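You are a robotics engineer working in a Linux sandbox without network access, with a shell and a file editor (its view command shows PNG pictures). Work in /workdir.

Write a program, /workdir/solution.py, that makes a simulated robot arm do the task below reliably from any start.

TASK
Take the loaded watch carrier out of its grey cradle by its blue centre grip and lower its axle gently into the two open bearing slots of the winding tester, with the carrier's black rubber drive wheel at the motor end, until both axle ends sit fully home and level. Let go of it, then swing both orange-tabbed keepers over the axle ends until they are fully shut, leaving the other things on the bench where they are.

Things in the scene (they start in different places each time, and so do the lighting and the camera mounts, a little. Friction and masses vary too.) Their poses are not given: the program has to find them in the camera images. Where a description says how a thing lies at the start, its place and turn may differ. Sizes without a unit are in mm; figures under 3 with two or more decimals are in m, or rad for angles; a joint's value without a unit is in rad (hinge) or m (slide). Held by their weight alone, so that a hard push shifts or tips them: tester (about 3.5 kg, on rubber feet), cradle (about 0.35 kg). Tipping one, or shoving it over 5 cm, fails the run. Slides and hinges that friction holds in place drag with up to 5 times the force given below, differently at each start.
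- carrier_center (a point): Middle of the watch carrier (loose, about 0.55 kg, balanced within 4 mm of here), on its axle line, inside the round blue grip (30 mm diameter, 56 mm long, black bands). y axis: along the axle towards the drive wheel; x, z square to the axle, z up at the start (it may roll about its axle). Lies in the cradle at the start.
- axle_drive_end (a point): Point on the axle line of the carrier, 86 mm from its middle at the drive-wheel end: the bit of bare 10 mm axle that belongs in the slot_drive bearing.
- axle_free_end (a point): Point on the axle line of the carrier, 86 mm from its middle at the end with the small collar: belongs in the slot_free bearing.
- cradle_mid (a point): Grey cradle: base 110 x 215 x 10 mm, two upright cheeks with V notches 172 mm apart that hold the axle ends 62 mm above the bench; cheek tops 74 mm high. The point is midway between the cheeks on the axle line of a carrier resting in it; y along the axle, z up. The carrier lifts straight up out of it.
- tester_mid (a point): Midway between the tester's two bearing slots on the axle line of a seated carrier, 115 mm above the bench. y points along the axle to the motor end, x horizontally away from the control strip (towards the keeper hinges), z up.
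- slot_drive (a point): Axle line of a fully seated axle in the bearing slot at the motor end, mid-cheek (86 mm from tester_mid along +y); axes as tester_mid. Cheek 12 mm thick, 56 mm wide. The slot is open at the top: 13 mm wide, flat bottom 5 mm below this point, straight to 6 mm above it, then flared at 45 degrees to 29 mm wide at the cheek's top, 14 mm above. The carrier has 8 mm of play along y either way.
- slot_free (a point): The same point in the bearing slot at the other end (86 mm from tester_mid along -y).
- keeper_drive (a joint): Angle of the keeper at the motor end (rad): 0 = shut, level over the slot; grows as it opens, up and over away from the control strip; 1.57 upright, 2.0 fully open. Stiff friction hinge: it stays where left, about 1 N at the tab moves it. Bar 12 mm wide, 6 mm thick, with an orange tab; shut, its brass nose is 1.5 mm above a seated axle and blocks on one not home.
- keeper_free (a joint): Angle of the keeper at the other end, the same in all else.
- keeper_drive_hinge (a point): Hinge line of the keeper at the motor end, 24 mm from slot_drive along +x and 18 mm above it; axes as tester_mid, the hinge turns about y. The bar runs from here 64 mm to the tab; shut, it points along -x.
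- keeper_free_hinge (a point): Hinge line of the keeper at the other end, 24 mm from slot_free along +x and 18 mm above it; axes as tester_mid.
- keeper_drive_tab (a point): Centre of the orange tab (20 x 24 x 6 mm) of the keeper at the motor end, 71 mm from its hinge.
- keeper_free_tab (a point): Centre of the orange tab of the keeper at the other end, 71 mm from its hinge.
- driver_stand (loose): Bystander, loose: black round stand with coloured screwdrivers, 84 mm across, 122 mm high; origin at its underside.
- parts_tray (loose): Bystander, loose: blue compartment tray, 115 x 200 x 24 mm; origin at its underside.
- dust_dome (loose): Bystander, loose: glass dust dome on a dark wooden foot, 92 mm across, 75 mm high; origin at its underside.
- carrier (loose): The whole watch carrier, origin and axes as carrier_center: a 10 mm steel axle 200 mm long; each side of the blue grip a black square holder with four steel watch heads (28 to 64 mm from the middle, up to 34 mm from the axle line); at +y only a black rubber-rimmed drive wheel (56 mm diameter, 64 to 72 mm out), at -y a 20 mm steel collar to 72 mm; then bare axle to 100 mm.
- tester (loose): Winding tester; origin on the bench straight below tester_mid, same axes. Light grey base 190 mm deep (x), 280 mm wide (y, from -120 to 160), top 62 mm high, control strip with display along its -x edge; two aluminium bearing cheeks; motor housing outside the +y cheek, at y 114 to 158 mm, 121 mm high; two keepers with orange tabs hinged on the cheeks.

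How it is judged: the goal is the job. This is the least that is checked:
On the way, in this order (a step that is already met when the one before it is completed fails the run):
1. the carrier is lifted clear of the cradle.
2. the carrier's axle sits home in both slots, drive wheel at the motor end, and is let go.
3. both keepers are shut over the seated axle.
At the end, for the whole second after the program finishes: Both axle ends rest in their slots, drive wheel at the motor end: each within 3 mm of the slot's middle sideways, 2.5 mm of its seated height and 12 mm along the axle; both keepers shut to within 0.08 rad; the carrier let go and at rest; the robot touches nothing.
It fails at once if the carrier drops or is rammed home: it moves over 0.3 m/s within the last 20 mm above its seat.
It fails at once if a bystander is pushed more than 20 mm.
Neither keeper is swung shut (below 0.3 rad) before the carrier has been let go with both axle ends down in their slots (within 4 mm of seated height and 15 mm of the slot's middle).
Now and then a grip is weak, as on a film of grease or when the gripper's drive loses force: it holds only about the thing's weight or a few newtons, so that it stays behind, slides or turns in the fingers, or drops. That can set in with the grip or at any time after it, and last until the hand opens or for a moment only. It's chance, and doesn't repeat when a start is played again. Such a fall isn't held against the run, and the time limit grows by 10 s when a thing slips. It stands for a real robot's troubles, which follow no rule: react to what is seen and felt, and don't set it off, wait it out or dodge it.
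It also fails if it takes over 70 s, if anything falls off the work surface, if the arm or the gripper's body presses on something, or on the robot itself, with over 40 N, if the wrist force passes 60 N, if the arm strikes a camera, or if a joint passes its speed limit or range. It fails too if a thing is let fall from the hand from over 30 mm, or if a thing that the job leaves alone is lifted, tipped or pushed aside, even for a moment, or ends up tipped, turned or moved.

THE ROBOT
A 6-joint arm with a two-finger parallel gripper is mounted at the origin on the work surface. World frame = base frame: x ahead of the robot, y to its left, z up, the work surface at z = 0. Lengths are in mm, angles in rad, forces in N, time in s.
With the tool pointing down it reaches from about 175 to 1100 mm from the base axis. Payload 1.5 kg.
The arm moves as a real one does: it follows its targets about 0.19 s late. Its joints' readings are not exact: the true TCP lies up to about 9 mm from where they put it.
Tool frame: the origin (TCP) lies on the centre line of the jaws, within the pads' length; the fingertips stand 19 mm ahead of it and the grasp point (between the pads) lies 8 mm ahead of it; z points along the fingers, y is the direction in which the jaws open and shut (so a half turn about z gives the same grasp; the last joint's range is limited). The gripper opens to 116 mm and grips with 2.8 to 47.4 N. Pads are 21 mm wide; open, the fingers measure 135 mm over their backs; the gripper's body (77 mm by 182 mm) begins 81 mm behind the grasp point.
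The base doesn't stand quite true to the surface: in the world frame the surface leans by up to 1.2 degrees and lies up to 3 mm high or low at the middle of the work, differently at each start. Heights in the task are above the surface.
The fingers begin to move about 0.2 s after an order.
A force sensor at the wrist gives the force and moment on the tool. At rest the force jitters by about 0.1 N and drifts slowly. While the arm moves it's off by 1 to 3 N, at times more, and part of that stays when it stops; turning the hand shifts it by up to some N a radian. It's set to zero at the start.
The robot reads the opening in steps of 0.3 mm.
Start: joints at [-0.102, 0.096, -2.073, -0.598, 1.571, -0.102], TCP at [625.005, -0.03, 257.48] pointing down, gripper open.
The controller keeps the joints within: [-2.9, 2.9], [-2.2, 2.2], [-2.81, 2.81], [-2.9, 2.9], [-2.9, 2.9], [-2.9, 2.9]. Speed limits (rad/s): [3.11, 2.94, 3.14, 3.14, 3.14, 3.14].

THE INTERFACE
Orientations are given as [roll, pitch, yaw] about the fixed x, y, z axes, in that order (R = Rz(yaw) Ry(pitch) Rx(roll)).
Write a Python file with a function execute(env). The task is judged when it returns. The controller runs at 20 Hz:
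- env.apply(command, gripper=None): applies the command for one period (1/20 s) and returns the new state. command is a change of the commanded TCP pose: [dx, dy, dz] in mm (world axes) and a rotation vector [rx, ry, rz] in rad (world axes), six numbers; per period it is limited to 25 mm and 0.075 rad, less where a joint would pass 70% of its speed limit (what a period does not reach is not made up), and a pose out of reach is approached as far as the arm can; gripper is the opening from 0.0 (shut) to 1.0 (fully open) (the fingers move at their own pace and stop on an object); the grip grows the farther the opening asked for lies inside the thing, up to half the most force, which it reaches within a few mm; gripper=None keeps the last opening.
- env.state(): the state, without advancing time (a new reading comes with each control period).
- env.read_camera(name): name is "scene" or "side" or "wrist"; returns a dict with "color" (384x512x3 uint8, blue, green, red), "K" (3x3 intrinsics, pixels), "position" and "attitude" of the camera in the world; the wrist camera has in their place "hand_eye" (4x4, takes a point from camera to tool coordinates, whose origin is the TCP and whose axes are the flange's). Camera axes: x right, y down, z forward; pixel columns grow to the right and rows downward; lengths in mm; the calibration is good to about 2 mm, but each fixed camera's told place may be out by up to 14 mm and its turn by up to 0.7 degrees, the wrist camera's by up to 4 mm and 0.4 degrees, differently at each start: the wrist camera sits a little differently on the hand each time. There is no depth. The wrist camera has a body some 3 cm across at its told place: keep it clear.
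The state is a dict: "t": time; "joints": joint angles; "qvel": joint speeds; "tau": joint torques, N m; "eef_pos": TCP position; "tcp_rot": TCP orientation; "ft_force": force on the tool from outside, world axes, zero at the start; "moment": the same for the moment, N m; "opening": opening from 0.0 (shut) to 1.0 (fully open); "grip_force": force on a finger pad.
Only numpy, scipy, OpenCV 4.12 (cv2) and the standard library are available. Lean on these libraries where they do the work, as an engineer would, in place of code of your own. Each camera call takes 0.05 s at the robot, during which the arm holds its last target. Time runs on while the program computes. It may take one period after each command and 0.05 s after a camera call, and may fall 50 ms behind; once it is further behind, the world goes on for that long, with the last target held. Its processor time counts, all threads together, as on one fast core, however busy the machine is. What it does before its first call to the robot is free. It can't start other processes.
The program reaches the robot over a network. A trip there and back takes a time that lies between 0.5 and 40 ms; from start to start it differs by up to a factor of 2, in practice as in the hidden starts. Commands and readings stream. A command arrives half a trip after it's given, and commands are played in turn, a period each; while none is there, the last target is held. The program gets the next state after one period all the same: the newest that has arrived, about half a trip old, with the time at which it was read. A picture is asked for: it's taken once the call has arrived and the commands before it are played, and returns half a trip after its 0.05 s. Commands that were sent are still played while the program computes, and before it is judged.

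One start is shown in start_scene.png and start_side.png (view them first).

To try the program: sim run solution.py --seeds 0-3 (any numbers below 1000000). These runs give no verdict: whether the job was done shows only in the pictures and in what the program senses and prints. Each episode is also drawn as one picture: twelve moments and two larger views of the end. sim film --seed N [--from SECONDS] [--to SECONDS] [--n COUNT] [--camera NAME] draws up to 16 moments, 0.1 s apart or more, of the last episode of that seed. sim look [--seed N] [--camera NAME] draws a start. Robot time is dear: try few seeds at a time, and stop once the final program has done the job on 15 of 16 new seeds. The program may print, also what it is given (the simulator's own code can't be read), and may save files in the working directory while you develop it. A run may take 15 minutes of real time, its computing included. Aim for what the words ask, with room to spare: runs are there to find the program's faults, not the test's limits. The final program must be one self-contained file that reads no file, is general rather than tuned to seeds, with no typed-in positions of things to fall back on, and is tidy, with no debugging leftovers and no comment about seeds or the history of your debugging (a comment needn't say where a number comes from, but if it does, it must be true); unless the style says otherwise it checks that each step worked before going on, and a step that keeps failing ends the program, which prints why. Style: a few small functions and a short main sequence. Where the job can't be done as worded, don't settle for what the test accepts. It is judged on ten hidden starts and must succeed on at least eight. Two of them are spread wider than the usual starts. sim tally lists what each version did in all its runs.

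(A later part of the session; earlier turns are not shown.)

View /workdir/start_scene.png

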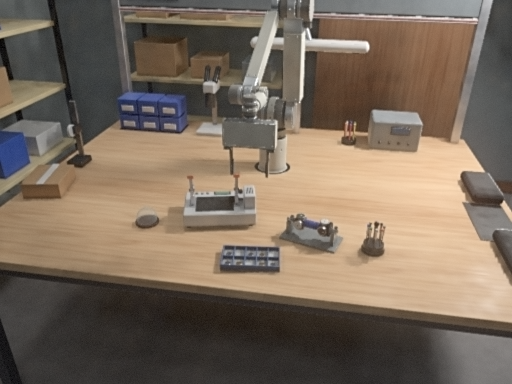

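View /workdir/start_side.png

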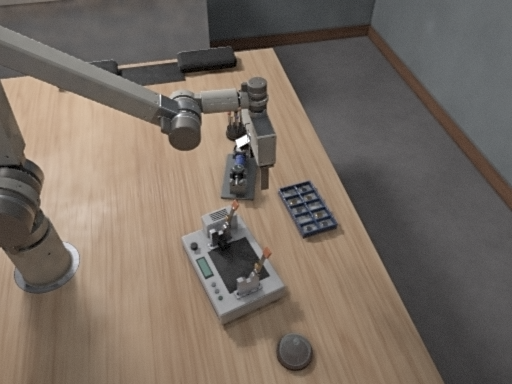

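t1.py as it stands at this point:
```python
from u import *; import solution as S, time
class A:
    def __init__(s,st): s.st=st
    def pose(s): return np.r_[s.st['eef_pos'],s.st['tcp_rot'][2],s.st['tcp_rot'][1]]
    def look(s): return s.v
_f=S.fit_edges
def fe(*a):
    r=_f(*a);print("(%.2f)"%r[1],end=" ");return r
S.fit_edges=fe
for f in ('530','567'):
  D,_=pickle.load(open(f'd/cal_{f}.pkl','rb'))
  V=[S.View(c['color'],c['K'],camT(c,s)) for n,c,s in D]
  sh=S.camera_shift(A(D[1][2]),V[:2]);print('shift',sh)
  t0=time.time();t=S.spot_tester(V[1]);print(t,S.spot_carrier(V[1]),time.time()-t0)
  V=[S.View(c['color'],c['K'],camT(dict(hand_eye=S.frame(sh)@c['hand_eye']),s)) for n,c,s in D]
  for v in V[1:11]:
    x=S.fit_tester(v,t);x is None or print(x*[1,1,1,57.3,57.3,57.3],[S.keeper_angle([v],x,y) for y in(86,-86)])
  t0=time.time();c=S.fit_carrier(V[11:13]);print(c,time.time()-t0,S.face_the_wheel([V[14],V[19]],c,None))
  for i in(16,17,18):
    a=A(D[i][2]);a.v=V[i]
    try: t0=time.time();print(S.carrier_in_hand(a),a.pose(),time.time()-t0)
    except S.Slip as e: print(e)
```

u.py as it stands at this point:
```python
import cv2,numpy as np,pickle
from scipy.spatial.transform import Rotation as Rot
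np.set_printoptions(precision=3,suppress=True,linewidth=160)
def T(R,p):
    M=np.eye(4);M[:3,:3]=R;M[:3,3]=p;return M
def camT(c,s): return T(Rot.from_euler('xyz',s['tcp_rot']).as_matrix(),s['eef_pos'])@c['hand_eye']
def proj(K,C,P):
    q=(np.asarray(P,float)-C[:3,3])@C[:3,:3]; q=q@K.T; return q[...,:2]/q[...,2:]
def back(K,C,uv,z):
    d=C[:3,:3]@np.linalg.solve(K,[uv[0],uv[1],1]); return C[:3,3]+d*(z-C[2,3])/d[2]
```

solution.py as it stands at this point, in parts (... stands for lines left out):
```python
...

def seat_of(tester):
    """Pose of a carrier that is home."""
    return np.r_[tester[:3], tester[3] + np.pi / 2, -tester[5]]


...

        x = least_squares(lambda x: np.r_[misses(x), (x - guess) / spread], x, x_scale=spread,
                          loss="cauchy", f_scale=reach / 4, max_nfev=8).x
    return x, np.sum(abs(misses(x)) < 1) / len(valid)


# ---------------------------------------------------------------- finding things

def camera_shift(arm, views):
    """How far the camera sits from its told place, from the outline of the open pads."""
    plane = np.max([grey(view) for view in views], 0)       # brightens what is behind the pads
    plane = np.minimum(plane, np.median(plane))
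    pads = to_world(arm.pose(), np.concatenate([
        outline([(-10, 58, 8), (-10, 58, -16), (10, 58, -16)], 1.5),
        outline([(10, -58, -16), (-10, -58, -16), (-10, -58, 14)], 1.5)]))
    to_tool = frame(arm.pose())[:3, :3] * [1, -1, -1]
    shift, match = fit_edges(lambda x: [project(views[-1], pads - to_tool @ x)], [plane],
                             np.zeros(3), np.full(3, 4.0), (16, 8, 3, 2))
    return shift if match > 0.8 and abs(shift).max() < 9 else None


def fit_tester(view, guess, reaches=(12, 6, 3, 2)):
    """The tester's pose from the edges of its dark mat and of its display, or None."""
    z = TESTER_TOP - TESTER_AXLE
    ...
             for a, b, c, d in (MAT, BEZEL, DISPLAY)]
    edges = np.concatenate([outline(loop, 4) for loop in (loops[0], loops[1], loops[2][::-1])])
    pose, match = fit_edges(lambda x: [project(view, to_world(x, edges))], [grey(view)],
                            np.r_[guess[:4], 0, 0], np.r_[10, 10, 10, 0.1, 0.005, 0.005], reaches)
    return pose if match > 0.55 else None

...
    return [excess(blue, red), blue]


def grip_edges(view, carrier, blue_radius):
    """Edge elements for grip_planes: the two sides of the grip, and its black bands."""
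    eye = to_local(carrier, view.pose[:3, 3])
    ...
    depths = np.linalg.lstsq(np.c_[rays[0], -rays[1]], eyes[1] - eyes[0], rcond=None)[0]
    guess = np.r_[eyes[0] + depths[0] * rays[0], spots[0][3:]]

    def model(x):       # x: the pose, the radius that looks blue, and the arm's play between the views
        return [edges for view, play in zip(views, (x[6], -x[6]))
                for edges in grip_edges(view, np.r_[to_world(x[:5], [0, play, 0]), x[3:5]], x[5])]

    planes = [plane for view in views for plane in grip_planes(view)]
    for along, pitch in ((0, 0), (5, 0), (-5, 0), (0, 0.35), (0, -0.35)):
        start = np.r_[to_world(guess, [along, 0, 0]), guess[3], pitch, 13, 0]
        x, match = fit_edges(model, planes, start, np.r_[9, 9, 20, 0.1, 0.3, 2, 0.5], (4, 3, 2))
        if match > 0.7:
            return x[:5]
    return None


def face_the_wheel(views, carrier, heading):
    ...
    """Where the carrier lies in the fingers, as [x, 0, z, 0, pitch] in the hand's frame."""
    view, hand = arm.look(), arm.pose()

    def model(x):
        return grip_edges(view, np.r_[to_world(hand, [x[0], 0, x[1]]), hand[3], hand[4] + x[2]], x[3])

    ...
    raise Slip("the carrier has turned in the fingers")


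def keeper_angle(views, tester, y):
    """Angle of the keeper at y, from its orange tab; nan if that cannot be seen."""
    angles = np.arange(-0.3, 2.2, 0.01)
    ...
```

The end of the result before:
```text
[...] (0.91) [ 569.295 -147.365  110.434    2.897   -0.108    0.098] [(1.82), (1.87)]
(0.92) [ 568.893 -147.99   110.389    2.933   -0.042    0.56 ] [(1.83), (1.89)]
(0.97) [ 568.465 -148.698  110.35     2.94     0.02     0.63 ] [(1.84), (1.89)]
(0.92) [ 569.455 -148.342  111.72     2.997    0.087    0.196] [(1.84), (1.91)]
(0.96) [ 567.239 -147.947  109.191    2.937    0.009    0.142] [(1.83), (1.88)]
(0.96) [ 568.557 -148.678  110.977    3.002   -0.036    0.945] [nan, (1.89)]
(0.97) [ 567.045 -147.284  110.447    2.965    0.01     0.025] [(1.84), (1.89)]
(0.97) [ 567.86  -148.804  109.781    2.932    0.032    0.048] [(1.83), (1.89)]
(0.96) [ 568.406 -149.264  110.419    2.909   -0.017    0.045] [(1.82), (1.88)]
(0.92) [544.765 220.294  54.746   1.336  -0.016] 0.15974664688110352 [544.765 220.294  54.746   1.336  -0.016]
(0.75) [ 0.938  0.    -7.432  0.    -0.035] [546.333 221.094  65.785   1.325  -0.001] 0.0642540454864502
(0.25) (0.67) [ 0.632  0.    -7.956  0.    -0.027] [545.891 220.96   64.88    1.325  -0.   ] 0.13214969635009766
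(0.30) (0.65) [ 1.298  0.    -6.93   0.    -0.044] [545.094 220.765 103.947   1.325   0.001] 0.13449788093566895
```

```bash
cd /workdir; python3 - <<'E'
s=open('solution.py').read()
def rep(a,b):
    global s
    assert s.count(a)==1,a
    s=s.replace(a,b)
rep('''np.r_[guess[:4], 0, 0], np.r_[10, 10, 10, 0.1, 0.005, 0.005], reaches)''','''guess, np.r_[10, 10, 10, 0.1], (12, 6, 3, 2))''')
rep('def fit_tester(view, guess, reaches=(12, 6, 3, 2)):','def fit_tester(view, guess):')
rep('tester[3] + np.pi / 2, -tester[5]]','tester[3] + np.pi / 2, 0]')
rep('''    return x, np.sum(abs(misses(x)) < 1) / len(valid)
''','''    return x, np.sum(abs(misses(x)) < 1) / len(valid)


def best_fit(model, planes, guesses, spread, reaches):
    """The best of fit_edges over several guesses, or None if it matches poorly."""
    fits = []
    for guess in guesses:
        fits.append(fit_edges(model, planes, guess, spread, reaches))
        if fits[-1][1] > 0.85:
            break
    x, match = max(fits, key=lambda fit: fit[1])
    print("  match", np.array([f[1] for f in fits]))
    return x if match > 0.65 else None
''')
rep('''    for along, pitch in ((0, 0), (5, 0), (-5, 0), (0, 0.35), (0, -0.35)):
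        start = np.r_[to_world(guess, [along, 0, 0]), guess[3], pitch, 13, 0]
        x, match = fit_edges(model, planes, start, np.r_[9, 9, 20, 0.1, 0.3, 2, 0.5], (4, 3, 2))
        if match > 0.7:
            return x[:5]
    return None
''','''    guesses = [np.r_[to_world(guess, [along, 0, 0]), guess[3], pitch, 13, 0]
               for along, pitch in ((0, 0), (5, 0), (-5, 0), (0, 0.35), (0, -0.35))]
    x = best_fit(model, planes, guesses, np.r_[9, 9, 20, 0.1, 0.3, 2, 0.5], (4, 3, 2))
    return None if x is None else x[:5]
''')
a=s.index('    def model(x):\n        return grip_edges(view, np.r_[to_world(hand');b=s.index('def keeper_angle')
s=s[:a]+'''    def bands(x):
        return grip_edges(view, np.r_[to_world(hand, [x[0], 0, x[1]]), hand[3], hand[4] + x[2]])[1:]

    guesses = [(0, z, pitch) for pitch in (0, 0.3, -0.3) for z in (0, -8, -16, 8)]
    x = best_fit(bands, grip_planes(view)[1:], guesses, np.r_[5, 10, 0.2], (8, 4, 2))
    if x is None:
        raise Slip("the carrier has turned in the fingers")
    return np.r_[x[0], 0, x[1], 0, x[2]]


'''+s[b:]
rep('def grip_edges(view, carrier, blue_radius):','def grip_edges(view, carrier, blue_radius=13):')
open('solution.py','w').write(s)
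E
python3 t1.py | sed 's/np.float64//g; s/00000000000[0-9]*//g' | grep -v '^(0.9.) \[5'; cat solution.py rec.py > dev.py; sim run dev.py --seeds 0-1
```

```text
(1.00) shift [ 2.761 -0.546 -2.353]
(0.91) 
seed 0: ran (44.07 s, 0.43 s of it while the program computed)
  peaks (forces smoothed over 0.04 s; joint_speed as a share of its limit): {'wrist_N': 29.13, 'joint_speed': 0.33}
  printed:
    4.9333 shift [ 2.25  -1.445  1.123] tester [517.991 262.372 118.635  -0.287] [nan, np.float64(1.9500000000000017)]
      match [0.965]
    8.0583 carrier [ 585.486 -149.72    59.292    1.732   -0.04 ] [ 181.285 -376.18   -59.343] [ 0.448 -0.04 ]
      match [0.875]
    lift [ 0.554  0.    -1.289  0.    -0.04 ] 6.726535273541136 23.70010256767273
      match [0.886]
      match [0.875]
    seat [-0.174  0.    -2.448  0.    -0.018] [ 0.585  0.    -1.18   0.    -0.025] True [ 2.117  0.538 -3.179 -0.    -0.004] -1.908486355340088
      match [0.961]
    26.4333 carrier [518.325 263.007 116.243   1.289  -0.027] [ 0.14   0.703 -2.392] [ 0.005 -0.027]
    tester [518.25  262.37  118.948  -0.286] [-0.108  0.632 -2.705]
    keeper True [ 1.665  0.035 -2.705  0.001 -0.002]
    keeper True [ 1.632 -0.096 -4.192  0.001 -0.001]
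    angles [np.float64(-0.009999999999999731), np.float64(0.020000000000000295)]
    Done: the carrier is home and both keepers are shut.
    d/r_89765.pkl
seed 1: ran (43.67 s, 0.51 s of it while the program computed)
  peaks (forces smoothed over 0.04 s; joint_speed as a share of its limit): {'wrist_N': 27.6, 'joint_speed': 0.45}
  printed:
    5.3167 shift [1.736 2.357 0.105] tester [531.176 -86.817 115.695   0.274] [np.float64(1.9500000000000017), np.float64(1.810000000000002)]
      match [0.914]
    8.2083 carrier [423.563 241.516  59.192   1.512   0.006] [-14.669 345.207 -56.503] [-0.333  0.006]
      match [0.932]
    lift [ 1.475  0.     1.387  0.    -0.007] 4.443131887585903 23.698312640190125
      match [0.966]
      match [0.966]
    seat [ 0.178  0.    -0.592  0.     0.025] [ 1.608  0.     1.676  0.    -0.031] True [ 2.361 -0.547 -5.262  0.     0.004] -2.999203585837421
      match [0.875]
    26.0 carrier [532.634 -86.794 111.303   1.836  -0.02 ] [ 1.409 -0.373 -4.392] [-0.009 -0.02 ]
    tester [531.524 -87.121 115.848   0.273] [ 1.157  0.016 -4.545]
    keeper True [ 1.761  0.157 -3.274  0.     0.001]
    keeper True [ 1.69  -0.323 -4.106 -0.     0.002]
    angles [np.float64(-0.02999999999999975), np.float64(-0.009999999999999731)]
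    Done: the carrier is home and both keepers are shut.
    d/r_93899.pkl
seed 0 drawn, picture: /workdir/pics/film_6_0.png
seed 1 drawn, picture: /workdir/pics/film_6_1.png
2 run
Traceback (most recent call last):
  File "/workdir/t1.py", line 17, in <module>
    x=S.fit_tester(v,t);x is None or print(x*[1,1,1,57.3,57.3,57.3],[S.keeper_angle([v],x,y) for y in(86,-86)])
                                           ~^~~~~~~~~~~~~~~~~~~~~~~
ValueError: operands could not be broadcast together with shapes (4,) (6,)
```

View /workdir/pics/film_6_0.png

```bash
cd /workdir; cat > show.py <<'E'
import sys; from u import *
sh,log=pickle.load(open(f'd/r_{sys.argv[1]}.pkl','rb'))
I=[]
for c,s in sh:
    J=c['color'].copy(); cv2.putText(J,'%.1f'%s['t'],(5,20),0,.7,(0,255,255),2); I.append(J)
if len(sys.argv)>2 and sys.argv[2]=='log':
    for c,g,s in log:
        if float(sys.argv[3])<=s['t']<=float(sys.argv[4]): print('%.2f'%s['t'],c[:3].round(2),s['eef_pos'].round(1),s['ft_force'].round(1),s['moment'].round(2),round(s['grip_force'],1),round(s['opening']*116,1))
else:
    if len(sys.argv)>2: I=I[int(sys.argv[2]):][:16]
    while len(I)%4: I.append(0*I[0])
    cv2.imwrite('m.png',np.vstack([np.hstack(I[i:i+4]) for i in range(0,len(I),4)]))
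E
python3 show.py 89765; python3 show.py 89765 log 19.5 23; python3 show.py 89765 log 28 33.5
```

View /workdir/m.png

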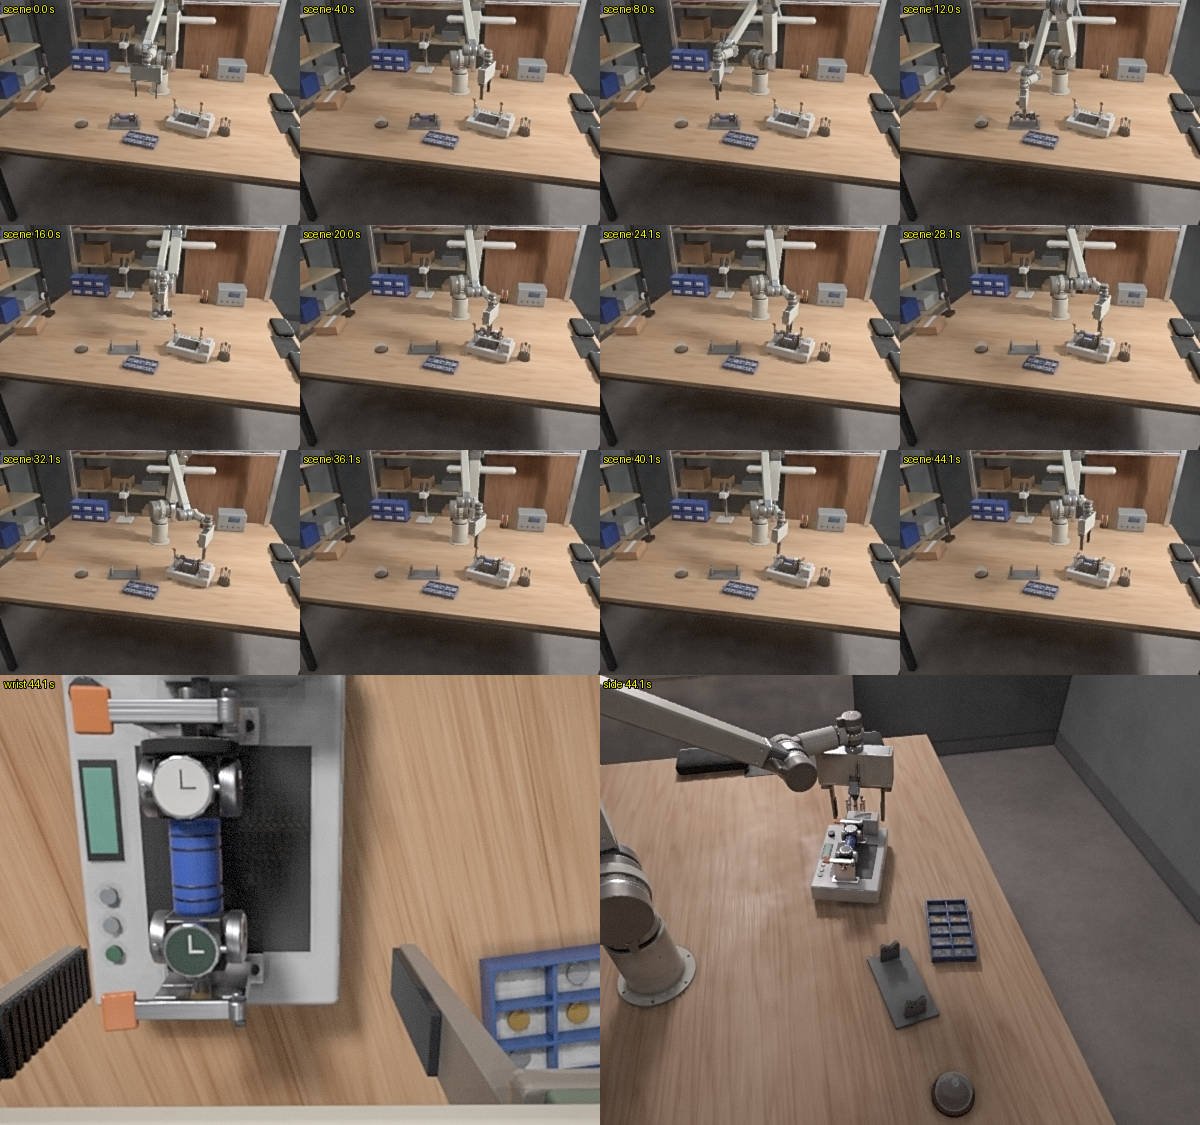

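```text
19.52 [ 0.   0.  -0.9] [518.8 262.6 146. ] [-9.3 -4.3 -6.5] [-0.14  0.34  0.1 ] 23.7 29.4
19.57 [ 0.   0.  -0.9] [518.8 262.6 145.3] [-9.1 -4.3 -6.6] [-0.15  0.33  0.08] 23.7 29.4
19.62 [ 0.   0.  -0.9] [518.7 262.6 144.5] [-9.2 -4.  -6.7] [-0.14  0.33  0.09] 23.7 29.4
19.67 [ 0.   0.  -0.9] [518.6 262.5 143.5] [-9.6 -4.  -6.9] [-0.15  0.35  0.07] 23.7 29.4
19.72 [ 0.   0.  -0.9] [518.5 262.5 142.5] [-9.8 -4.5 -6.6] [-0.16  0.36  0.08] 23.7 29.4
19.77 [ 0.   0.  -0.9] [518.4 262.5 141.5] [-9.5 -4.5 -6.7] [-0.14  0.36  0.09] 23.7 29.4
19.82 [ 0.   0.  -0.9] [518.4 262.5 140.6] [-9.8 -4.8 -6.6] [-0.17  0.36  0.08] 23.7 29.4
19.87 [ 0.   0.  -0.9] [518.4 262.5 139.6] [-9.9 -4.9 -7.2] [-0.16  0.35  0.08] 23.7 29.4
19.92 [ 0.   0.  -0.9] [518.4 262.5 138.8] [-9.5 -4.7 -6.7] [-0.16  0.35  0.08] 23.7 29.4
19.97 [ 0.   0.  -0.9] [518.5 262.5 137.9] [-9.6 -4.7 -6.6] [-0.16  0.36  0.08] 23.7 29.4
20.02 [ 0.   0.  -0.9] [518.5 262.5 137.1] [-9.6 -4.2 -7.1] [-0.14  0.36  0.08] 23.7 29.4
20.07 [ 0.   0.  -0.9] [518.5 262.5 136.2] [-9.3 -4.2 -7. ] [-0.14  0.34  0.09] 23.7 29.4
20.12 [ 0.   0.  -0.9] [518.5 262.5 135.3] [-9.5 -4.3 -6.8] [-0.13  0.36  0.1 ] 23.7 29.4
20.17 [ 0.    0.   -0.35] [518.5 262.5 134.4] [-9.5 -4.6 -6.7] [-0.15  0.35  0.09] 23.7 29.4
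20.22 [ 0.    0.   -0.35] [518.5 262.5 133.5] [-9.9 -4.6 -6.7] [-0.15  0.35  0.1 ] 23.7 29.4
20.27 [ 0.    0.   -0.35] [518.5 262.5 132.6] [-9.5 -4.8 -7. ] [-0.15  0.36  0.09] 23.7 29.4
20.32 [ 0.    0.   -0.35] [518.4 262.4 131.9] [-9.4 -4.6 -6.9] [-0.16  0.36  0.08] 23.7 29.4
20.37 [ 0.    0.   -0.35] [518.4 262.5 131.3] [-9.8 -5.  -6.8] [-0.17  0.37  0.09] 23.7 29.4
20.42 [ 0.    0.   -0.35] [518.4 262.4 130.8] [-9.4 -4.7 -6.9] [-0.16  0.36  0.09] 23.7 29.4
20.47 [ 0.    0.   -0.35] [518.4 262.5 130.5] [-9.4 -4.8 -7. ] [-0.16  0.34  0.09] 23.7 29.4
20.52 [ 0.    0.   -0.35] [518.5 262.5 130.2] [-9.4 -4.7 -6.9] [-0.15  0.35  0.09] 23.7 29.4
20.57 [ 0.    0.   -0.35] [518.5 262.5 129.9] [-9.2 -4.6 -6.9] [-0.15  0.35  0.09] 23.7 29.4
20.62 [ 0.    0.   -0.35] [518.5 262.5 129.6] [-9.1 -4.5 -7.1] [-0.16  0.33  0.08] 23.7 29.4
20.67 [ 0.    0.   -0.35] [518.5 262.5 129.2] [-9.1 -4.5 -7.2] [-0.17  0.33  0.1 ] 23.7 29.4
20.72 [ 0.    0.   -0.35] [518.5 262.5 128.8] [-9.3 -4.5 -7.1] [-0.15  0.34  0.09] 23.7 29.4
20.77 [ 0.    0.   -0.35] [518.5 262.5 128.5] [-9.6 -4.4 -6.8] [-0.15  0.35  0.08] 23.7 29.4
20.82 [ 0.    0.   -0.35] [518.5 262.5 128.1] [-9.6 -4.5 -6.8] [-0.15  0.37  0.08] 23.7 29.4
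20.87 [ 0.    0.   -0.35] [518.5 262.5 127.7] [-9.5 -4.5 -6.8] [-0.16  0.35  0.06] 23.7 29.4
20.92 [ 0.    0.   -0.35] [518.5 262.5 127.4] [-9.9 -4.5 -7.1] [-0.16  0.36  0.09] 23.7 29.4
20.97 [ 0.    0.   -0.35] [518.5 262.5 127. ] [-9.5 -4.6 -7.1] [-0.16  0.35  0.08] 23.7 29.4
21.02 [ 0.    0.   -0.35] [518.5 262.5 126.7] [-9.7 -4.3 -6.8] [-0.14  0.35  0.08] 23.7 29.4
21.07 [ 0.    0.   -0.35] [518.5 262.5 126.3] [-9.6 -4.6 -6.8] [-0.15  0.36  0.09] 23.7 29.4
21.12 [ 0.    0.   -0.35] [518.5 262.5 126. ] [-9.5 -4.3 -6.9] [-0.15  0.38  0.1 ] 23.7 29.4
21.17 [ 0.    0.   -0.35] [518.5 262.5 125.6] [-9.5 -4.4 -6.6] [-0.16  0.37  0.08] 23.7 29.4
21.22 [ 0.    0.   -0.35] [518.5 262.5 125.3] [-9.3 -4.6 -6.4] [-0.15  0.36  0.08] 23.7 29.4
21.27 [ 0.    0.   -0.35] [518.5 262.5 124.9] [-9.4 -4.3 -6.5] [-0.15  0.35  0.08] 23.7 29.4
21.32 [ 0.    0.   -0.35] [518.5 262.5 124.6] [-9.9 -4.  -6.8] [-0.14  0.36  0.07] 23.7 29.4
21.37 [ 0.    0.   -0.35] [518.5 262.5 124.2] [-9.6 -4.3 -6.3] [-0.17  0.32  0.07] 23.7 29.4
21.42 [ 0.    0.   -0.35] [518.6 262.5 123.9] [-9.3 -4.2 -6.3] [-0.14  0.3   0.07] 23.7 29.4
21.47 [ 0.    0.   -0.35] [518.6 262.5 123.6] [-9.4 -4.4 -6.7] [-0.16  0.28  0.06] 23.7 29.4
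21.52 [ 0.    0.   -0.35] [518.6 262.5 123.3] [-9.2 -4.3 -6.7] [-0.15  0.26  0.04] 23.7 29.4
21.57 [ 0.    0.   -0.35] [518.6 262.5 122.9] [-8.9 -4.2 -7. ] [-0.15  0.24  0.03] 23.7 29.4
21.62 [ 0.    0.   -0.35] [518.6 262.5 122.6] [-8.9 -4.4 -6.9] [-0.17  0.23  0.02] 23.7 29.4
21.67 [ 0.    0.   -0.35] [518.6 262.5 122.2] [-8.8 -4.3 -7.2] [-0.18  0.23  0.02] 23.7 29.4
21.72 [ 0.    0.   -0.35] [518.6 262.5 121.9] [-8.8 -4.5 -6.9] [-0.18  0.22  0.01] 23.7 29.4
21.77 [ 0.    0.   -0.35] [518.6 262.5 121.5] [-8.6 -4.1 -6.7] [-0.17  0.2   0.01] 23.7 29.4
21.82 [ 0.    0.   -0.35] [518.6 262.5 121.1] [-8.3 -4.2 -6.7] [-0.16  0.19  0.02] 23.7 29.4
21.87 [ 0.    0.   -0.35] [518.6 262.5 120.8] [-8.7 -4.4 -6.4] [-0.16  0.22  0.03] 23.7 29.4
21.92 [ 0.    0.   -0.35] [518.6 262.5 120.4] [-8.8 -4.5 -6.2] [-0.18  0.21  0.01] 23.7 29.4
21.97 [ 0.    0.   -0.35] [518.5 262.5 120. ] [-9.  -4.4 -6.6] [-0.17  0.22  0.01] 23.7 29.4
22.02 [ 0.    0.   -0.35] [518.5 262.5 119.7] [-8.8 -4.5 -6.7] [-0.19  0.21  0.  ] 23.7 29.4
22.07 [ 0.    0.   -0.35] [518.5 262.5 119.3] [-8.8 -4.5 -6.1] [-0.17  0.24  0.02] 23.7 29.4
22.12 [ 0.    0.   -0.35] [518.5 262.5 119. ] [-9.  -4.5 -6.1] [-0.2   0.26  0.03] 23.7 29.4
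22.17 [ 0.    0.   -0.35] [518.6 262.5 118.7] [-9.3 -4.3 -5.9] [-0.22  0.32  0.03] 23.7 29.4
22.22 [ 0.    0.   -0.35] [518.6 262.5 118.4] [-9.5 -4.3 -5.5] [-0.23  0.37  0.04] 23.7 29.4
22.27 [ 0.    0.   -0.35] [518.7 262.5 118.1] [-10.8  -4.7  -1.8] [-0.34  0.6   0.06] 23.7 29.4
22.32 [ 0.    0.   -0.35] [519.  262.7 118.1] [-10.6  -4.6  -0.6] [-0.37  0.6   0.06] 23.7 29.4
22.37 [ 0.    0.   -0.35] [519.2 262.7 118.1] [-11.2  -4.7   2. ] [-0.42  0.72  0.06] 23.7 29.4
22.42 [-0.01  0.    0.  ] [519.4 262.8 118. ] [-11.7  -5.2   4.3] [-0.47  0.81  0.07] 23.7 29.4
22.47 [-0.02  0.    0.  ] [519.7 262.9 117.9] [-12.4  -5.5   7.2] [-0.52  0.91  0.07] 23.7 29.4
22.52 [-0.03  0.    0.  ] [519.9 263.  117.9] [-12.5  -5.5   8.9] [-0.57  0.96  0.07] 23.7 29.4
22.57 [-0.04  0.    0.  ] [520.  263.1 117.9] [-12.5  -6.    9.7] [-0.61  0.98  0.07] 23.7 29.4
22.62 [-0.04 -0.01  0.15] [520.1 263.1 117.9] [-12.8  -6.1   9.9] [-0.61  1.02  0.07] 23.7 29.4
22.67 [-0.05 -0.01  0.15] [520.1 263.1 117.9] [-12.9  -6.3   9.9] [-0.64  1.02  0.06] 23.7 29.4
22.72 [0. 0. 0.] [520.2 263.1 117.9] [-12.6  -6.1   9.6] [-0.61  1.    0.06] 23.7 29.4
22.77 [0. 0. 0.] [520.2 263.1 117.9] [-12.6  -6.1   9.5] [-0.62  0.99  0.08] 23.7 29.4
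22.82 [0. 0. 0.] [520.2 263.1 117.9] [-12.5  -6.    9.3] [-0.62  1.    0.08] 23.7 29.4
22.87 [0. 0. 0.] [520.2 263.1 117.9] [-12.4  -6.    9.5] [-0.61  1.    0.06] 23.7 29.4
22.92 [0. 0. 0.] [520.2 263.1 117.9] [-12.6  -6.1   9.5] [-0.6   0.99  0.07] 23.7 29.4
22.97 [0. 0. 0.] [520.2 263.1 117.9] [-12.7  -6.2   9.4] [-0.62  1.01  0.07] 23.7 29.4
28.04 [-0.06  0.02 -1.15] [625.6 322.3 235.5] [-8.9 -4.7  0.8] [-0.14  0.32  0.08] 0.0 0.6
28.09 [-0.    0.   -0.08] [624.6 321.8 229.8] [-8.8 -4.5 -0.5] [-0.15  0.33  0.09] 0.0 0.6
28.14 [-0.61  0.18  0.08] [623.6 321.4 225. ] [-9.  -3.9 -1.5] [-0.14  0.34  0.09] 0.0 0.6
28.19 [-1.22  0.36  0.16] [622.9 321.1 221.6] [-9.7 -4.9 -0.8] [-0.15  0.33  0.1 ] 0.0 0.6
28.24 [-1.84  0.54  0.24] [622.6 321.  219.8] [-10.   -4.7  -1.1] [-0.15  0.34  0.09] 0.0 0.6
28.29 [-2.45  0.72  0.33] [622.6 321.  219.2] [-9.7 -4.4 -0.3] [-0.14  0.34  0.08] 0.0 0.6
28.34 [-3.06  0.9   0.41] [622.4 320.9 218.9] [-9.5 -4.3  0.1] [-0.15  0.32  0.09] 0.0 0.6
28.39 [-3.67  1.08  0.49] [621.8 320.7 218.1] [-9.1 -4.4  0.2] [-0.14  0.32  0.08] 0.0 0.6
28.44 [-4.28  1.26  0.57] [620.5 320.1 216.8] [-9.9 -4.7 -0.5] [-0.14  0.31  0.08] 0.0 0.6
28.49 [-4.28  1.26  0.57] [618.4 319.8 216. ] [-9.  -5.1 -0.8] [-0.17  0.3   0.08] 0.0 0.6
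28.54 [-4.28  1.26  0.57] [615.5 320.3 216.2] [-9.3 -5.2 -0.6] [-0.17  0.29  0.1 ] 0.0 0.6
28.59 [-4.28  1.26  0.57] [611.9 321.6 217.1] [-9.4 -4.6 -1.1] [-0.14  0.3   0.08] 0.0 0.6
28.64 [-4.28  1.26  0.53] [607.9 323.3 218.4] [-9.3 -4.6 -0.4] [-0.14  0.31  0.07] 0.0 0.6
28.69 [-4.29  1.26  0.43] [603.5 325.1 219.9] [-9.3 -4.3 -0.2] [-0.14  0.33  0.08] 0.0 0.6
28.74 [-4.29  1.26  0.29] [599.1 327.  221.1] [-10.4  -4.    0.4] [-0.14  0.34  0.09] 0.0 0.6
28.79 [-4.29  1.26  0.12] [594.7 328.8 222.2] [-10.   -4.9  -0. ] [-0.14  0.34  0.1 ] 0.0 0.6
28.84 [-4.28  1.26 -0.11] [590.3 330.5 223. ] [-10.   -5.2  -0.5] [-0.15  0.35  0.09] 0.0 0.6
28.89 [-4.26  1.25 -0.37] [586.  331.9 223.6] [-7.5 -5.9 -0.5] [-0.31 -0.1   0.09] 1.0 0.6
28.94 [-4.22  1.24 -0.67] [581.8 333.2 224. ] [-7.5 -5.6 -0. ] [-0.45 -0.03  0.09] 1.0 0.6
28.99 [-4.17  1.23 -0.96] [577.5 334.5 224.1] [-7.3 -6.2 -0. ] [-0.51 -0.02  0.08] 1.0 0.6
29.04 [-4.1   1.21 -1.25] [573.3 335.8 224. ] [-7.8 -6.4 -0.4] [-0.56 -0.    0.09] 1.0 0.6
29.09 [-4.02  1.18 -1.53] [569.  337.  223.7] [-7.4 -7.   0.5] [-0.6   0.03  0.1 ] 1.0 0.6
29.14 [-3.91  1.15 -1.81] [564.8 338.3 223.1] [-7.3 -7.3  0.4] [-0.66  0.01  0.09] 1.1 0.6
29.19 [-3.79  1.11 -2.07] [560.7 339.5 222.2] [-8.  -7.5  0.7] [-0.65  0.01  0.09] 1.1 0.6
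29.24 [-3.64  1.07 -2.33] [556.6 340.8 221. ] [-8.2 -7.7  0.5] [-0.67  0.04  0.1 ] 1.1 0.6
29.29 [-3.49  1.03 -2.57] [552.6 342.  219.6] [-9.  -7.2  1.6] [-0.66  0.11  0.1 ] 1.0 0.6
29.34 [-3.32  0.98 -2.81] [548.6 343.2 217.8] [-8.6 -6.2  2.1] [-0.64  0.14  0.11] 1.0 0.6
29.39 [-3.14  0.92 -3.03] [544.8 344.4 215.9] [-9.4 -6.5  1.8] [-0.61  0.2   0.1 ] 1.0 0.6
29.44 [-2.93  0.86 -3.24] [541.2 345.5 213.6] [-8.7 -6.1  2.6] [-0.53  0.2   0.09] 1.0 0.6
29.49 [-2.73  0.8  -3.43] [537.6 346.6 211.2] [-9.5 -5.5  2.3] [-0.46  0.25  0.1 ] 0.9 0.6
29.54 [-2.49  0.73 -3.62] [534.3 347.7 208.5] [-9.7 -4.6  1.7] [-0.38  0.28  0.08] 0.9 0.6
29.59 [-2.27  0.67 -3.77] [531.1 348.6 205.9] [-9.1 -5.3  0.7] [-0.41  0.07  0.09] 1.0 0.6
29.64 [-2.01  0.59 -3.93] [528.2 349.4 203.5] [-6.3 -5.9 -1.8] [-0.48 -0.37  0.08] 1.2 0.6
29.69 [-1.78  0.52 -4.05] [525.6 350.2 201.3] [-6.4 -5.9 -1. ] [-0.47 -0.36  0.07] 1.2 0.6
29.74 [-1.43  0.42 -3.64] [523.2 351.  198.5] [-6.7 -5.8  0.4] [-0.53 -0.2   0.08] 1.1 0.6
29.79 [-1.12  0.33 -3.09] [520.9 351.7 194.9] [-9.9 -5.   2.6] [-0.46  0.39  0.09] 0.9 0.6
29.84 [-0.82  0.24 -2.52] [518.5 352.5 190.6] [-10.1  -4.8   2.4] [-0.27  0.48  0.1 ] 0.9 0.6
29.89 [-0.57  0.17 -1.94] [516.5 353.2 186.1] [-10.1  -3.9   1.7] [-0.12  0.49  0.09] 0.9 0.6
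29.94 [-0.34  0.1  -1.34] [514.7 353.7 181.9] [-9.9 -3.4  1.8] [-0.03  0.47  0.09] 0.9 0.6
29.99 [-0.18  0.05 -0.72] [513.3 354.  178.1] [-9.8 -2.7  1.5] [0.09 0.44 0.08] 0.9 0.6
30.04 [-0.02  0.01 -0.1 ] [512.3 354.2 175.1] [-10.   -3.7   1.9] [0.14 0.43 0.09] 0.9 0.6
30.09 [0. 0. 0.] [511.6 354.4 172.8] [-10.   -3.3   2.1] [0.16 0.42 0.07] 0.9 0.6
30.14 [0. 0. 0.] [511.2 354.4 171.2] [-10.   -2.9   2.6] [0.21 0.43 0.08] 0.9 0.6
30.19 [0. 0. 0.] [511.  354.5 170.2] [-10.   -3.1   2.1] [0.17 0.43 0.07] 0.9 0.6
30.24 [0. 0. 0.] [510.9 354.5 169.8] [-10.1  -3.    2. ] [0.15 0.49 0.08] 0.9 0.6
30.29 [0. 0. 0.] [510.9 354.5 169.6] [-10.2  -3.3   2.2] [0.09 0.51 0.1 ] 0.9 0.6
30.34 [0. 0. 0.] [510.9 354.5 169.6] [-10.3  -3.4   2.3] [0.07 0.54 0.09] 0.9 0.6
30.39 [0. 0. 0.] [510.9 354.5 169.6] [-10.2  -3.6   2.1] [0.06 0.5  0.09] 0.9 0.6
30.44 [ 0.    0.   -0.35] [510.9 354.5 169.6] [-10.2  -3.6   2.3] [0.05 0.53 0.1 ] 0.9 0.6
30.49 [ 0.    0.   -0.35] [510.9 354.5 169.6] [-10.1  -3.5   2.3] [0.05 0.52 0.08] 0.9 0.6
30.54 [ 0.    0.   -0.35] [510.9 354.5 169.6] [-10.3  -3.6   2.3] [0.05 0.55 0.09] 0.9 0.6
30.59 [ 0.    0.   -0.35] [510.9 354.5 169.5] [-10.1  -3.6   2.4] [0.03 0.56 0.08] 0.9 0.6
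30.64 [ 0.    0.   -0.35] [510.9 354.5 169.2] [-10.6  -3.6   2.2] [0.03 0.56 0.08] 0.9 0.6
30.69 [ 0.    0.   -0.35] [510.9 354.5 168.7] [-10.6  -3.4   2.5] [0.07 0.55 0.09] 0.9 0.6
30.74 [ 0.    0.   -0.35] [510.9 354.4 168.3] [-10.6  -3.1   2.5] [0.1  0.53 0.09] 0.9 0.6
30.79 [ 0.    0.   -0.35] [510.9 354.4 167.9] [-10.5  -3.1   2.6] [0.1  0.53 0.09] 0.9 0.6
30.84 [ 0.    0.   -0.35] [510.8 354.4 167.4] [-10.2  -3.4   2.6] [0.08 0.54 0.08] 0.9 0.6
30.89 [ 0.    0.   -0.35] [510.9 354.3 167.1] [-10.7  -3.6   2.7] [0.07 0.55 0.09] 0.9 0.6
30.94 [ 0.    0.   -0.35] [510.8 354.3 166.7] [-10.7  -3.9   2.8] [0.06 0.56 0.08] 0.9 0.6
30.99 [ 0.    0.   -0.35] [510.8 354.3 166.4] [-10.6  -3.7   2.6] [0.05 0.58 0.09] 0.9 0.6
31.04 [ 0.    0.   -0.35] [510.9 354.3 166. ] [-10.4  -3.8   2.2] [0.07 0.55 0.08] 0.9 0.6
31.09 [ 0.    0.   -0.35] [510.9 354.2 165.7] [-10.6  -3.8   2.3] [0.03 0.59 0.08] 0.9 0.6
31.14 [ 0.    0.   -0.35] [510.8 354.2 165.4] [-10.5  -3.9   2.5] [0.01 0.57 0.09] 0.9 0.6
31.19 [ 0.    0.   -0.35] [510.8 354.2 165. ] [-10.5  -3.8   2.3] [0.02 0.58 0.08] 0.9 0.6
31.24 [ 0.    0.   -0.35] [510.8 354.2 164.6] [-10.4  -3.7   2.1] [0.   0.6  0.08] 0.9 0.6
31.29 [ 0.    0.   -0.35] [510.8 354.2 164.3] [-10.5  -3.7   1.8] [-0.01  0.58  0.09] 0.9 0.6
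31.34 [ 0.    0.   -0.35] [510.8 354.2 164. ] [-10.7  -4.1   2.3] [-0.01  0.6   0.09] 0.9 0.6
31.39 [ 0.    0.   -0.35] [510.8 354.2 163.6] [-10.8  -3.9   2.2] [-0.01  0.63  0.09] 0.9 0.6
31.44 [ 0.    0.   -0.35] [510.8 354.2 163.2] [-10.6  -4.1   2.3] [-0.04  0.6   0.1 ] 0.9 0.6
31.49 [ 0.    0.   -0.35] [510.9 354.2 162.9] [-10.8  -4.1   2.3] [-0.02  0.61  0.09] 0.9 0.6
31.54 [ 0.    0.   -0.35] [510.9 354.2 162.6] [-10.8  -3.9   2.4] [-0.02  0.64  0.09] 0.9 0.6
31.59 [ 0.    0.   -0.35] [510.9 354.2 162.2] [-11.   -4.    2.2] [-0.02  0.64  0.09] 0.9 0.6
31.64 [ 0.    0.   -0.35] [510.8 354.2 161.9] [-11.1  -4.    2.4] [-0.03  0.65  0.09] 0.9 0.6
31.69 [ 0.    0.   -0.35] [510.9 354.2 161.5] [-11.   -3.8   2.1] [-0.02  0.64  0.08] 0.9 0.6
31.74 [ 0.    0.   -0.35] [510.9 354.2 161.2] [-11.   -3.9   2.4] [-0.04  0.65  0.09] 0.9 0.6
31.79 [ 0.    0.   -0.35] [510.9 354.2 160.8] [-10.9  -3.9   2.2] [-0.04  0.67  0.09] 0.9 0.6
31.84 [ 0.    0.   -0.35] [510.9 354.2 160.5] [-10.9  -4.    2.2] [-0.03  0.65  0.09] 0.9 0.6
31.89 [ 0.    0.   -0.35] [510.9 354.2 160.1] [-10.8  -4.2   2.2] [-0.05  0.64  0.09] 0.9 0.6
31.94 [ 0.    0.   -0.35] [510.9 354.2 159.8] [-10.8  -4.1   2. ] [-0.04  0.65  0.08] 0.9 0.6
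31.99 [ 0.    0.   -0.35] [510.9 354.2 159.4] [-10.8  -4.1   2.2] [-0.04  0.66  0.09] 0.9 0.6
32.04 [ 0.    0.   -0.35] [510.9 354.2 159.1] [-10.7  -3.8   2.2] [-0.04  0.65  0.08] 0.9 0.6
32.09 [ 0.    0.   -0.35] [510.9 354.2 158.7] [-11.   -4.    2.1] [-0.04  0.68  0.09] 0.9 0.6
32.14 [ 0.    0.   -0.35] [510.9 354.2 158.4] [-11.1  -4.1   2.4] [-0.04  0.67  0.1 ] 0.9 0.6
32.19 [ 0.    0.   -0.35] [510.9 354.2 158. ] [-11.1  -4.1   2.2] [-0.05  0.69  0.1 ] 0.9 0.6
32.24 [ 0.    0.   -0.35] [510.9 354.2 157.7] [-11.   -4.1   2. ] [-0.06  0.66  0.1 ] 0.9 0.6
32.29 [ 0.    0.   -0.35] [510.9 354.2 157.3] [-10.9  -4.1   2.1] [-0.02  0.7   0.08] 0.9 0.6
32.34 [ 0.    0.   -0.35] [510.9 354.2 157. ] [-12.   -4.3   3.9] [-0.09  0.9   0.1 ] 1.8 0.6
32.39 [-0.01  0.   -0.35] [511.  354.3 156.8] [-14.5  -4.9   7.4] [-0.23  1.46  0.1 ] 3.1 0.6
32.44 [-0.07  0.   -0.35] [511.  354.4 156.7] [-16.5  -5.6   9.9] [-0.37  1.89  0.11] 4.2 0.6
32.49 [-0.12 -0.02 -0.35] [511.1 354.4 156.6] [-18.2  -6.   12.1] [-0.51  2.29  0.13] 5.2 0.6
32.54 [-0.16 -0.03  0.  ] [511.1 354.4 156.5] [-20.1  -6.9  14.6] [-0.63  2.69  0.15] 6.3 0.6
32.59 [-0.21 -0.05  0.  ] [511.1 354.5 156.4] [-21.3  -8.3  16.9] [-0.85  2.97  0.14] 7.4 0.6
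32.64 [-0.24 -0.08  0.  ] [511.1 354.6 156.3] [-21.2 -10.3  18.5] [-1.29  2.96  0.15] 8.1 0.6
32.69 [-0.24 -0.14  0.15] [511.1 354.6 156.3] [-21.1 -11.   19. ] [-1.44  2.92  0.15] 8.4 0.6
32.74 [-0.23 -0.15  0.15] [511.1 354.6 156.3] [-20.7 -10.8  19.4] [-1.46  2.88  0.15] 8.7 0.6
32.79 [-0.22 -0.15  0.15] [511.1 354.6 156.2] [-20.7 -11.   20.2] [-1.43  2.83  0.16] 9.0 0.6
32.84 [0.   0.   1.79] [511.1 354.6 156.2] [-20.4 -10.8  20.6] [-1.41  2.79  0.14] 9.3 0.6
32.89 [0.   0.   3.57] [511.  354.6 156.2] [-20.1 -10.6  21.3] [-1.37  2.7   0.16] 9.6 0.6
32.94 [0.   0.   5.36] [511.  354.6 156.2] [-19.9 -10.4  21.5] [-1.33  2.64  0.14] 9.8 0.6
32.99 [0.   0.   7.14] [511.  354.6 156.2] [-19.2 -10.2  19.4] [-1.26  2.5   0.15] 8.9 0.6
33.04 [0.   0.   8.93] [510.9 354.4 156.8] [-12.4  -6.5   5.8] [-0.58  0.99  0.11] 2.8 0.6
33.09 [ 0.    0.   10.71] [509.8 353.7 157.9] [-9.4 -3.8 -0.7] [-0.13  0.33  0.1 ] 0.0 0.6
33.14 [ 0.   0.  12.5] [507.9 352.7 160.2] [-8.4 -4.  -1.9] [-0.14  0.33  0.08] 0.0 0.6
33.19 [ 0.   0.  12.5] [505.7 351.5 164.6] [-8.9 -4.4 -0.9] [-0.16  0.33  0.08] 0.0 0.6
33.24 [ 0.    0.   10.83] [504.4 350.8 171.7] [-8.8 -4.3 -1.8] [-0.17  0.35  0.1 ] 0.0 0.6
33.29 [0.   0.   9.05] [504.1 350.6 181.2] [-9.2 -3.1 -0.3] [-0.16  0.35  0.08] 0.0 0.6
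33.34 [0.   0.   7.26] [504.6 350.9 192.4] [-8.9 -5.2  0.2] [-0.15  0.33  0.09] 0.0 0.6
33.39 [0.   0.   5.48] [505.4 351.3 204.1] [-10.9  -4.2   0.8] [-0.14  0.35  0.09] 0.0 0.6
33.44 [0.   0.   3.69] [506.1 351.8 215.3] [-9.3 -4.8  0.4] [-0.15  0.32  0.09] 0.0 0.6
33.49 [0.   0.   1.91] [506.7 352.  225.1] [-9.6 -3.5  0.5] [-0.15  0.33  0.11] 0.0 0.6
```

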